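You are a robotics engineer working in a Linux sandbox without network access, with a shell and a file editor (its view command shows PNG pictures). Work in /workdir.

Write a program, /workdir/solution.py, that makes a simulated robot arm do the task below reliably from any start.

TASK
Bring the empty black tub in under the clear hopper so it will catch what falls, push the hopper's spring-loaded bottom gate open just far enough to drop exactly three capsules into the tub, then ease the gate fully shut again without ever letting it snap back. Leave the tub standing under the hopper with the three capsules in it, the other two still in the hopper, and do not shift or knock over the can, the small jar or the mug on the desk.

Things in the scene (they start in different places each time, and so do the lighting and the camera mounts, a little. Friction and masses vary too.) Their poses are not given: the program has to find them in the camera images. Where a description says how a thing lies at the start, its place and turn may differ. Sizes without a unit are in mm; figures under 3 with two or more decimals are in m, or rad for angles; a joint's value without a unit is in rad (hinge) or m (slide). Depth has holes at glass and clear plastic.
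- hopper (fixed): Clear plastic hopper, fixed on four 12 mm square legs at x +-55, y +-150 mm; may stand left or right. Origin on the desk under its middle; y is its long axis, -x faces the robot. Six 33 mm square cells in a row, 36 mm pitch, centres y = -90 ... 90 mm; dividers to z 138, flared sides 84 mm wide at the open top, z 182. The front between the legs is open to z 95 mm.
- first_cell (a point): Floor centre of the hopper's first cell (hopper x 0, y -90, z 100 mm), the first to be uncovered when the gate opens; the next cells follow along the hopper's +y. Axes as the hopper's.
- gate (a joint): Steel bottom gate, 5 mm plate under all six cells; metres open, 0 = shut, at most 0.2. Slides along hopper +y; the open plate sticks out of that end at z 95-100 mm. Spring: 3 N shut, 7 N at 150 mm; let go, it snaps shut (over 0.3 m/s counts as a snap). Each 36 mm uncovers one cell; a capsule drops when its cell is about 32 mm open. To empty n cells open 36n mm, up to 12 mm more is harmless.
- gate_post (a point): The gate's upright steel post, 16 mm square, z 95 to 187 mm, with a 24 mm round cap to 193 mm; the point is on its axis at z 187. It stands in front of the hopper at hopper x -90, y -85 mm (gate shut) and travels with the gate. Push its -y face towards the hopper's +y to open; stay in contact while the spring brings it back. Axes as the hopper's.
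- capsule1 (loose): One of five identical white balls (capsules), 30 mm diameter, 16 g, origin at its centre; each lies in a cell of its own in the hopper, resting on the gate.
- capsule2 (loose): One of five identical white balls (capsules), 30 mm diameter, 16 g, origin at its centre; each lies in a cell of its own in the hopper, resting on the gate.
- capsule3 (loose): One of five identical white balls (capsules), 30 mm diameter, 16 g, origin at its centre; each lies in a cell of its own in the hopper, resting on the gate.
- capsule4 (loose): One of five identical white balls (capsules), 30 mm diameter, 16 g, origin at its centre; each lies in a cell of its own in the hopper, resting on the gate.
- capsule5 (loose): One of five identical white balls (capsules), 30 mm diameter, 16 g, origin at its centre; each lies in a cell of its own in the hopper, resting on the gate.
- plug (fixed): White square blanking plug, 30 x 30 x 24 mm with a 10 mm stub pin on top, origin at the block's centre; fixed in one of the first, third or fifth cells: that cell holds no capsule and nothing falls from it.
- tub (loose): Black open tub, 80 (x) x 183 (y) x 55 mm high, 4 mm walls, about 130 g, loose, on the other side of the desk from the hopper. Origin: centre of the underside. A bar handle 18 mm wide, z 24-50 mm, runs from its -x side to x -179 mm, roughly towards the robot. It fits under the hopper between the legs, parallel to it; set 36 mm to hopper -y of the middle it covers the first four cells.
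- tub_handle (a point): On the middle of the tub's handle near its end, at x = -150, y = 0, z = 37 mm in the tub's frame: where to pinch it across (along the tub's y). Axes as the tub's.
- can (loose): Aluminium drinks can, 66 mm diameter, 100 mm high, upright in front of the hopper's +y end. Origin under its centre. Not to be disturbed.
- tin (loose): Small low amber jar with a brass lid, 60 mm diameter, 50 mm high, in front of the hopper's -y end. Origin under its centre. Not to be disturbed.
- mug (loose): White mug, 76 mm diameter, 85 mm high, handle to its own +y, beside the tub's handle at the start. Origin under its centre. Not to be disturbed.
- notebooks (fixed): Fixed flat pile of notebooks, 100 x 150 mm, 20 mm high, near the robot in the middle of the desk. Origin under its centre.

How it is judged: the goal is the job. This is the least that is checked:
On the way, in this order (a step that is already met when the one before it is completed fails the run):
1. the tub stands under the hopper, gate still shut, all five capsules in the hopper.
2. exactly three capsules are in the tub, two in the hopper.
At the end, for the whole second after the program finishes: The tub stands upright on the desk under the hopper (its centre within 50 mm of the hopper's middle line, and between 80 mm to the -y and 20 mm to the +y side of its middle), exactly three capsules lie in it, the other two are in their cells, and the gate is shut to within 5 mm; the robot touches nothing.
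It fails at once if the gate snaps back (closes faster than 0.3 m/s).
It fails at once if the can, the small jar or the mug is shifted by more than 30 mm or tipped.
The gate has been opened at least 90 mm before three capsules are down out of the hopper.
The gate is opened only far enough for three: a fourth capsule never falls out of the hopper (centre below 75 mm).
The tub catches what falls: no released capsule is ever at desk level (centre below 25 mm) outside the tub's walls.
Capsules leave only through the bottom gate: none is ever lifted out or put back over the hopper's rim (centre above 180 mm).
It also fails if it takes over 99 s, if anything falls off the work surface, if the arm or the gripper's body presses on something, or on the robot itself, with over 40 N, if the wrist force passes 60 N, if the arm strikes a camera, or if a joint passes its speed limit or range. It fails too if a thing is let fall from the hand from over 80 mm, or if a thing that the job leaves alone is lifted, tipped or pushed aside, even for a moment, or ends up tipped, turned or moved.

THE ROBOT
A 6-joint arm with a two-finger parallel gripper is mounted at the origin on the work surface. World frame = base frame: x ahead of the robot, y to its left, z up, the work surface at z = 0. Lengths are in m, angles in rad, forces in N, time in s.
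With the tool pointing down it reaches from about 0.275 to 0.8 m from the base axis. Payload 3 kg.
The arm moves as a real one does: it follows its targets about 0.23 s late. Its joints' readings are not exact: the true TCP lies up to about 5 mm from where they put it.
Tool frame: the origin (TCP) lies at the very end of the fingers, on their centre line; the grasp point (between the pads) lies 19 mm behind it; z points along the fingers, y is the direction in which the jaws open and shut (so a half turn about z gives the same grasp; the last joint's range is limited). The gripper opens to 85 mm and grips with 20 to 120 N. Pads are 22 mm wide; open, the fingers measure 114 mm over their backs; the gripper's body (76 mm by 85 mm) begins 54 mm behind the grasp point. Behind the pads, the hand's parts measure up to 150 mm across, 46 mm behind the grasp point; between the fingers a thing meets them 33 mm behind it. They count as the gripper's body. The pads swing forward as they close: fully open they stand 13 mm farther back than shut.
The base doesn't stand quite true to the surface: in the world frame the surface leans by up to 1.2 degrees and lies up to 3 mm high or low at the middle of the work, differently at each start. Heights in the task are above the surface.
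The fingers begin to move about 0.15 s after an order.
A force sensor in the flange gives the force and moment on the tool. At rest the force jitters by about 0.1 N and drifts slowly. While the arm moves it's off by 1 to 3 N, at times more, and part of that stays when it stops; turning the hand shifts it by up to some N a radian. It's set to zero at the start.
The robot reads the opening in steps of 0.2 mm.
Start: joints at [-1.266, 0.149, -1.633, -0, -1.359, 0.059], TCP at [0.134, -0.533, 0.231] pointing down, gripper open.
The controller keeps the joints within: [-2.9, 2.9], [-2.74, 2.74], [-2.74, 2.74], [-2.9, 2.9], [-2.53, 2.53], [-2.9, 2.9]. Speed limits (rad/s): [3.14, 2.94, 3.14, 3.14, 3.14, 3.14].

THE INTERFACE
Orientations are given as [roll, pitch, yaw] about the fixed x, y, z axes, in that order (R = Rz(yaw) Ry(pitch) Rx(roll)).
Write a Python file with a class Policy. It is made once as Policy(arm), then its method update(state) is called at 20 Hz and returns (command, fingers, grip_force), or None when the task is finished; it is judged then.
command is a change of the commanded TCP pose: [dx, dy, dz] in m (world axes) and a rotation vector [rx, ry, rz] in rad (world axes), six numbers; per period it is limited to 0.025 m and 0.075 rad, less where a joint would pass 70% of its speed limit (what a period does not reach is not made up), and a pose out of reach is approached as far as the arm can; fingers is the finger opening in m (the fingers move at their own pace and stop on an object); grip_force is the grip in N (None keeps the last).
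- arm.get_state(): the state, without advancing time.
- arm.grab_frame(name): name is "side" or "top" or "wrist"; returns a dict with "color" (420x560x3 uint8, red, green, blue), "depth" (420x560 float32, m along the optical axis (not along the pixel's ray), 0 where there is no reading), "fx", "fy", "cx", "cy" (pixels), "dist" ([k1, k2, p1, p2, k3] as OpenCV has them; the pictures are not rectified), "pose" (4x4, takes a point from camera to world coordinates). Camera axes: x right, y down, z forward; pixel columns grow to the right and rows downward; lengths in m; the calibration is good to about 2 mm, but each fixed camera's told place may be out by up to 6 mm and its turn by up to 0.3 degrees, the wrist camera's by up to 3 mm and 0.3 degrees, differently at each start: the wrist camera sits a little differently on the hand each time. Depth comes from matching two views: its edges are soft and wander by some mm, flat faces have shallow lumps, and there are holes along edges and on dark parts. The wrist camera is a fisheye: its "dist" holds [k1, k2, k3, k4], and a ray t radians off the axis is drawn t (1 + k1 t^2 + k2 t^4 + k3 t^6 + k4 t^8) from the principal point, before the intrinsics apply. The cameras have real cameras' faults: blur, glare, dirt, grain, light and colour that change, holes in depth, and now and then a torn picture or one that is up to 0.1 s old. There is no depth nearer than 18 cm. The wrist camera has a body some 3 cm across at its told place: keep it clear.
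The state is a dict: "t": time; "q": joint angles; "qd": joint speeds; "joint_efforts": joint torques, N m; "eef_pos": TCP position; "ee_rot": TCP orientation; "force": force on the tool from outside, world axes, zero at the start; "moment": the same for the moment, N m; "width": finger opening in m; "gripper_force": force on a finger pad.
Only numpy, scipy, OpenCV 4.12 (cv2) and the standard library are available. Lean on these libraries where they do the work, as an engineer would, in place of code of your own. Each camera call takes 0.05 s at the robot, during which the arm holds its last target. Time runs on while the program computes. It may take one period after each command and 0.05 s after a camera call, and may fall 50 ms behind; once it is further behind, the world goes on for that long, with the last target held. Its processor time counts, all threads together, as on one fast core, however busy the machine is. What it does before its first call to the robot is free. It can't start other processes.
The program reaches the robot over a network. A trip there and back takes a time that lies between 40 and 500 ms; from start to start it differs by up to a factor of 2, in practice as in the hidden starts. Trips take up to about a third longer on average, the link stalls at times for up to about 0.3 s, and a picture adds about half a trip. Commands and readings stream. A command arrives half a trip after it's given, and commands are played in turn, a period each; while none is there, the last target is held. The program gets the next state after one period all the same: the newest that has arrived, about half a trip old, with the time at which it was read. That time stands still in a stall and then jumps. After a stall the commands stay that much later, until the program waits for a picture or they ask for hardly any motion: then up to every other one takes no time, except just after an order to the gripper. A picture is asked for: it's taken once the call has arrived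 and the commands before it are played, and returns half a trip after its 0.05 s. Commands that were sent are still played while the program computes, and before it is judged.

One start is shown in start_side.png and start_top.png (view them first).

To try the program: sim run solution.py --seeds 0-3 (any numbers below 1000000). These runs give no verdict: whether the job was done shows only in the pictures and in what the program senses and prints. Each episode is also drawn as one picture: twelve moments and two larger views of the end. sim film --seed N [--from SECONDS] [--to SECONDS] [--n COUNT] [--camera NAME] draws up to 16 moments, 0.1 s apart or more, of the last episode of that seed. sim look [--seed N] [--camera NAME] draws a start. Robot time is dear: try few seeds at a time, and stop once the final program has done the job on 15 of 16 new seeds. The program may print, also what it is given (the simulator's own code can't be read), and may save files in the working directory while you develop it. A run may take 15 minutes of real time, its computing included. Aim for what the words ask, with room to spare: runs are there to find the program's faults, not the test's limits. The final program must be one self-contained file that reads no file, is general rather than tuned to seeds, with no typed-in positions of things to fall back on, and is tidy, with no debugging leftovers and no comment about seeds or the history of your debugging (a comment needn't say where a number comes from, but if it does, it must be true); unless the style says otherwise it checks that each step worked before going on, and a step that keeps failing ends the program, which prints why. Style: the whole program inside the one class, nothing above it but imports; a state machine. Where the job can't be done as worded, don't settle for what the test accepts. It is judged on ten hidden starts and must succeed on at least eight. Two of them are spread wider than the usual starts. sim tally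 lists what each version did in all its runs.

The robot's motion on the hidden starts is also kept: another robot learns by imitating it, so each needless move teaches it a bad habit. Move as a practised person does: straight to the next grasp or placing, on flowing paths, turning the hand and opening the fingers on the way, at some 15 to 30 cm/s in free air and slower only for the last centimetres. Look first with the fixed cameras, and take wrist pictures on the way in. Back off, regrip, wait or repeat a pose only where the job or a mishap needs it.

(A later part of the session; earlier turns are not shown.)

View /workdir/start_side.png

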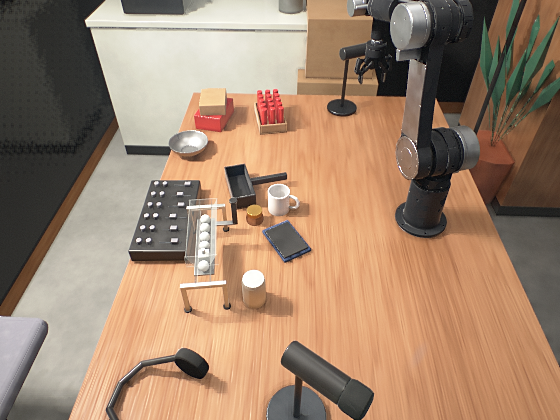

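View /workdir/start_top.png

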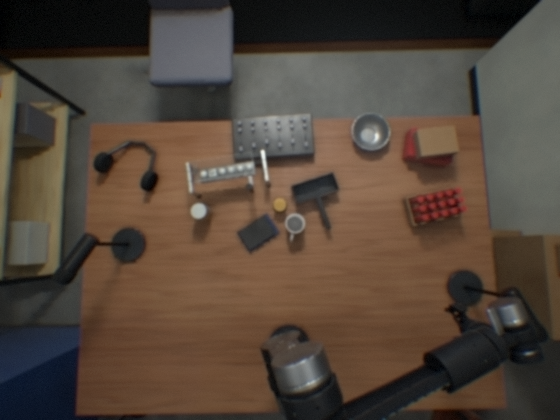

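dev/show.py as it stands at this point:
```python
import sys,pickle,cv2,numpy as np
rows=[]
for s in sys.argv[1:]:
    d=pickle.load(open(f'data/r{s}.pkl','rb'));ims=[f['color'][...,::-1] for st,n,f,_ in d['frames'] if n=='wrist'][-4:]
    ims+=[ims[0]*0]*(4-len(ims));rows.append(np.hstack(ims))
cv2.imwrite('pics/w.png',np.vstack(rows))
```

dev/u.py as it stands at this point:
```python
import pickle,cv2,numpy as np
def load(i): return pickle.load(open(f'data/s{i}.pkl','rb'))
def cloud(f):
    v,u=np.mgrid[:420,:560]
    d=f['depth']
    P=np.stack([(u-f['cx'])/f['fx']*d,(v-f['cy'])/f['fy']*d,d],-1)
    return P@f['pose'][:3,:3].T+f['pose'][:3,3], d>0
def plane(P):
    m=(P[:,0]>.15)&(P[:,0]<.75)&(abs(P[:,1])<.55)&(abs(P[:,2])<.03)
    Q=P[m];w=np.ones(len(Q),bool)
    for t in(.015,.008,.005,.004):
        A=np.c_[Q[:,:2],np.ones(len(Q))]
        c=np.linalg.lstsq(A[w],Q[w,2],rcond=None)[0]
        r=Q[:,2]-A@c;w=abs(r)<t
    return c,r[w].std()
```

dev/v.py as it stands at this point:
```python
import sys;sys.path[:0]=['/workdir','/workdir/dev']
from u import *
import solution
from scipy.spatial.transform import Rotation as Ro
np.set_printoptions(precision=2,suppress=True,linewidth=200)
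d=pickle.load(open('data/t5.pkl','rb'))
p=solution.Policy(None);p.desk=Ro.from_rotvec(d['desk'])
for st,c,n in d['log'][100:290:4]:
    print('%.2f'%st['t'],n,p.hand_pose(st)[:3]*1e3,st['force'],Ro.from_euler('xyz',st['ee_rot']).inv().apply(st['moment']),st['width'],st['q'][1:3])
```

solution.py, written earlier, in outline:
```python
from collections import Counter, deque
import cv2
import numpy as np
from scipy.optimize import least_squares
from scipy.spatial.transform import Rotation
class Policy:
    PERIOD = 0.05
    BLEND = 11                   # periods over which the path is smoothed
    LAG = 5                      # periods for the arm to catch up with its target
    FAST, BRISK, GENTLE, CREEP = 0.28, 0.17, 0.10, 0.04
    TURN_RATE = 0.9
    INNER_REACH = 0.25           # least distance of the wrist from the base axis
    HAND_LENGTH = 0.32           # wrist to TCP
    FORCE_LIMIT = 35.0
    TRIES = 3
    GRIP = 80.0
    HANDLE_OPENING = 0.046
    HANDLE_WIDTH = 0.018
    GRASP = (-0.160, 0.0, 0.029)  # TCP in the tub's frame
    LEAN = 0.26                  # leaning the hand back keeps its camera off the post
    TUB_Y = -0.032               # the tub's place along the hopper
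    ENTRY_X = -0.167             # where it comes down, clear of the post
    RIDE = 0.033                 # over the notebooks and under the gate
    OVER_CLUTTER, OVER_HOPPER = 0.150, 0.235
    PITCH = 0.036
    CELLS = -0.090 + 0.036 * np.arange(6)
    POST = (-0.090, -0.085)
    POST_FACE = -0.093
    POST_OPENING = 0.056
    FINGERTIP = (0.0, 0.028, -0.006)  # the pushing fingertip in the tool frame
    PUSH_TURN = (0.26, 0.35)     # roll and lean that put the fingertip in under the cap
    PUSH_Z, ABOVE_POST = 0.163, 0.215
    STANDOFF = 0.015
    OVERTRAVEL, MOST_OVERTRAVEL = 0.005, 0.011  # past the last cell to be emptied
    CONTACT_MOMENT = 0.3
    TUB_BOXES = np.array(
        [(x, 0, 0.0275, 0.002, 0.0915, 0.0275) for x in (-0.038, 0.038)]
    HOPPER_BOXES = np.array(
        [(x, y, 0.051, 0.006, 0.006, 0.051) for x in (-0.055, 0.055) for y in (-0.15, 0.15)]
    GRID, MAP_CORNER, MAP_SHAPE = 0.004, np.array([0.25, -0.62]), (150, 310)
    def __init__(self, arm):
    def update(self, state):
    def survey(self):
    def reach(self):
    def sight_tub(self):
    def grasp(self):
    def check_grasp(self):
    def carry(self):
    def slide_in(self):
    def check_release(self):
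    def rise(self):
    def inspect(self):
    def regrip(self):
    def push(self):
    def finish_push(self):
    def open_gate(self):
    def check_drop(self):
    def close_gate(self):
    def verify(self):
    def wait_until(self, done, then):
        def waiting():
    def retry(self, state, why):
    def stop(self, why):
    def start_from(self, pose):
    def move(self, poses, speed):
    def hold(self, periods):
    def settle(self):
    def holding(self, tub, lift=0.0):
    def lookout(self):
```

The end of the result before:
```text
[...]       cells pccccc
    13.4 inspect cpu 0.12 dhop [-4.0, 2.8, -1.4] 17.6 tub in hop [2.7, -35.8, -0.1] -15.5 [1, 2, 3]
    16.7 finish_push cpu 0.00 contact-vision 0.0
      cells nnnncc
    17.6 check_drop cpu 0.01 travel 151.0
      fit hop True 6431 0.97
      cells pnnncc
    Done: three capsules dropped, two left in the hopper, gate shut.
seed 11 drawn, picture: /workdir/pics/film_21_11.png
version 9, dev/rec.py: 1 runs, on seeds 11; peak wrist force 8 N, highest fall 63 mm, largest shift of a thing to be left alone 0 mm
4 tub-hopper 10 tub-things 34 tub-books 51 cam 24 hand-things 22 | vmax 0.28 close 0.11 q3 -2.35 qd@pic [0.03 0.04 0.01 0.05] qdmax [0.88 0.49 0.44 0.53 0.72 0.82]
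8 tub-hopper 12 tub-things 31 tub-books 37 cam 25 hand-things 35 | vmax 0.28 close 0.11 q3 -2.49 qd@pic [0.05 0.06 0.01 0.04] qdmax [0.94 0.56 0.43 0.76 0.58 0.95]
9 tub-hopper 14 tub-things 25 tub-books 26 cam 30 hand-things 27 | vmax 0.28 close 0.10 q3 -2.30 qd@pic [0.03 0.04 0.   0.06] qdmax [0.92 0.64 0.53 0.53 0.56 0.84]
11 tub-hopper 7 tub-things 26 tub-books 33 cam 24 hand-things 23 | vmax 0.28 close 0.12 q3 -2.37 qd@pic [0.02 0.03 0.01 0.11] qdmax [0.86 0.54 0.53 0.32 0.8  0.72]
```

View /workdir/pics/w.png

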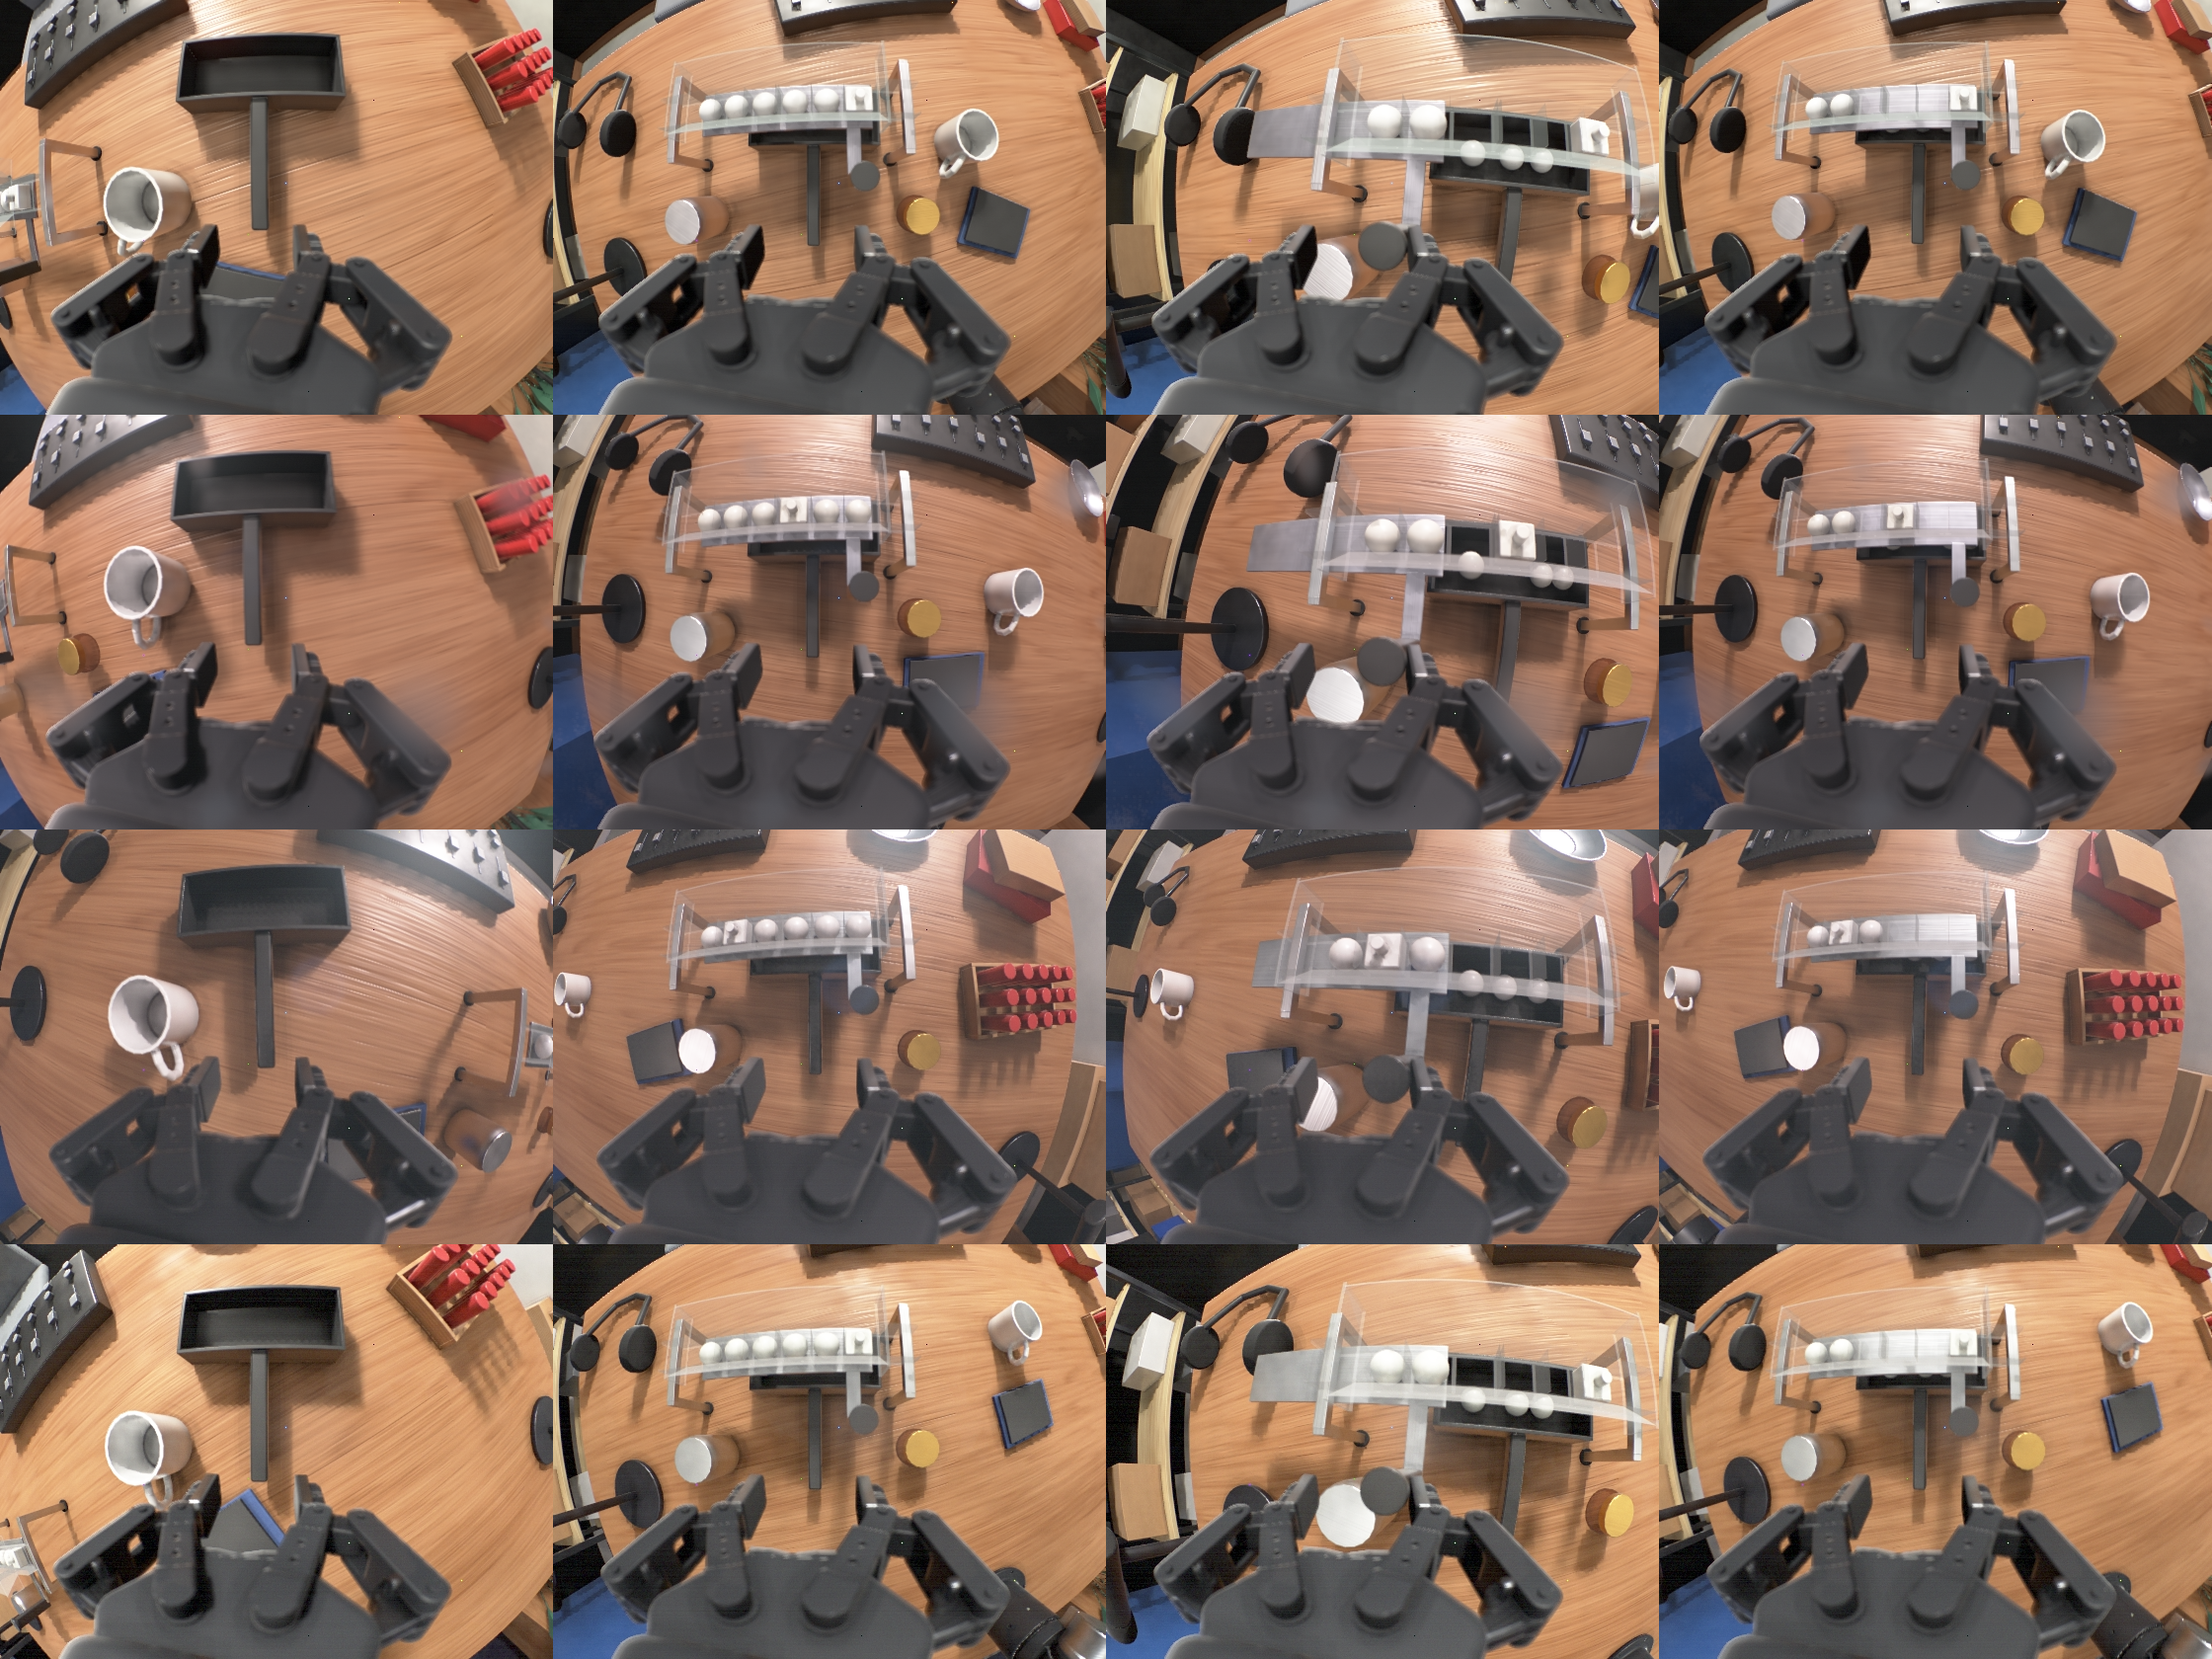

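```bash
cd /workdir; cat solution.py dev/wrap.py > dev/fault.py; cat >> dev/fault.py <<'E'
    n_g=n_s=n_p=0
    def grasp(s):
        s.n_g+=1
        if s.n_g==1: s.tub=s.tub+[0,0,.035,0]
        return Base.grasp(s)
    def slide_in(s):
        s.n_s+=1
        if s.n_s>1: return Base.slide_in(s)
        h=s.hopper.copy();s.hopper=s.place(h,-.016,.016,0);s.lane-=.016;r=Base.slide_in(s);s.hopper=h;return r
    def push(s):
        s.n_p+=1;s.OVERTRAVEL=-.008
        return Base.push(s)
E
sim run dev/fault.py --seeds 7; mv data/last.pkl data/rf7.pkl; sim tally | tail -2; python3 dev/show.py f7
cat > dev/v.py <<'E'
import sys;sys.path[:0]=['/workdir','/workdir/dev']
from u import *
import solution
class A:
    def __init__(s,d):s.d=d
    def grab_frame(s,n):return s.d[n][1]
class P(solution.Policy):
    def match(s,h,p,y):
        r=super().match(h,p,y);i,j=((r[0][:2]-s.MAP_CORNER)/s.GRID).astype(int);h=h.copy();h[max(0,i-45):i+20,max(0,j-42):j+42]=0
        print(' %.2f/%.2f'%(r[1],super().match(h,p,y)[1]),end='');return r
for i in range(12):
    d=load(i);p=P(A(d));p.reading=d['state'];p.survey();print()
E
python3 dev/v.py
```

View /workdir/pics/w.png

```text
seed 7: ran (10.64 s, 0.83 s of it while the program computed)
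  peaks (forces smoothed over 0.04 s; joint_speed as a share of its limit): {'wrist_N': 1.16, 'joint_speed': 0.24}
  printed:
    0.0 survey cpu 0.83 hop [643.4, -210.5, -3.9, -138.1] tub [643.5, 150.2, -3.8, 235.0] lane -0.032 lean 0.26
      fit tub True 7144 0.99
    4.4 sight_tub cpu 0.08 dtub [-2.0, 3.2, 3.8, -5.6]
    6.1 check_grasp cpu 0.00 w 0.0178
    Stopped: the tub slipped out of the fingers.
    9.2 slide_in cpu 0.00 w 0.0000
seed 7 drawn, picture: /workdir/pics/film_22_7.png
1 run
version 10, dev/fault.py: 1 runs, on seeds 7; peak wrist force 1 N, highest fall 0 mm, largest shift of a thing to be left alone 0 mm
The program as it stands hasn't run.
 1.81/0.60 1.66/0.59
 1.44/0.62 1.65/0.55
 1.93/0.57 1.68/0.60
 1.56/0.59 1.78/0.61
 1.82/0.60 1.71/0.60
 1.65/0.58 1.81/0.62
 1.80/0.59 1.68/0.62
 1.73/0.61 1.71/0.60
 1.70/0.58 1.63/0.63
 1.44/0.61 1.74/0.60
 1.84/0.61 1.68/0.62
 1.77/0.60 1.60/0.55
```

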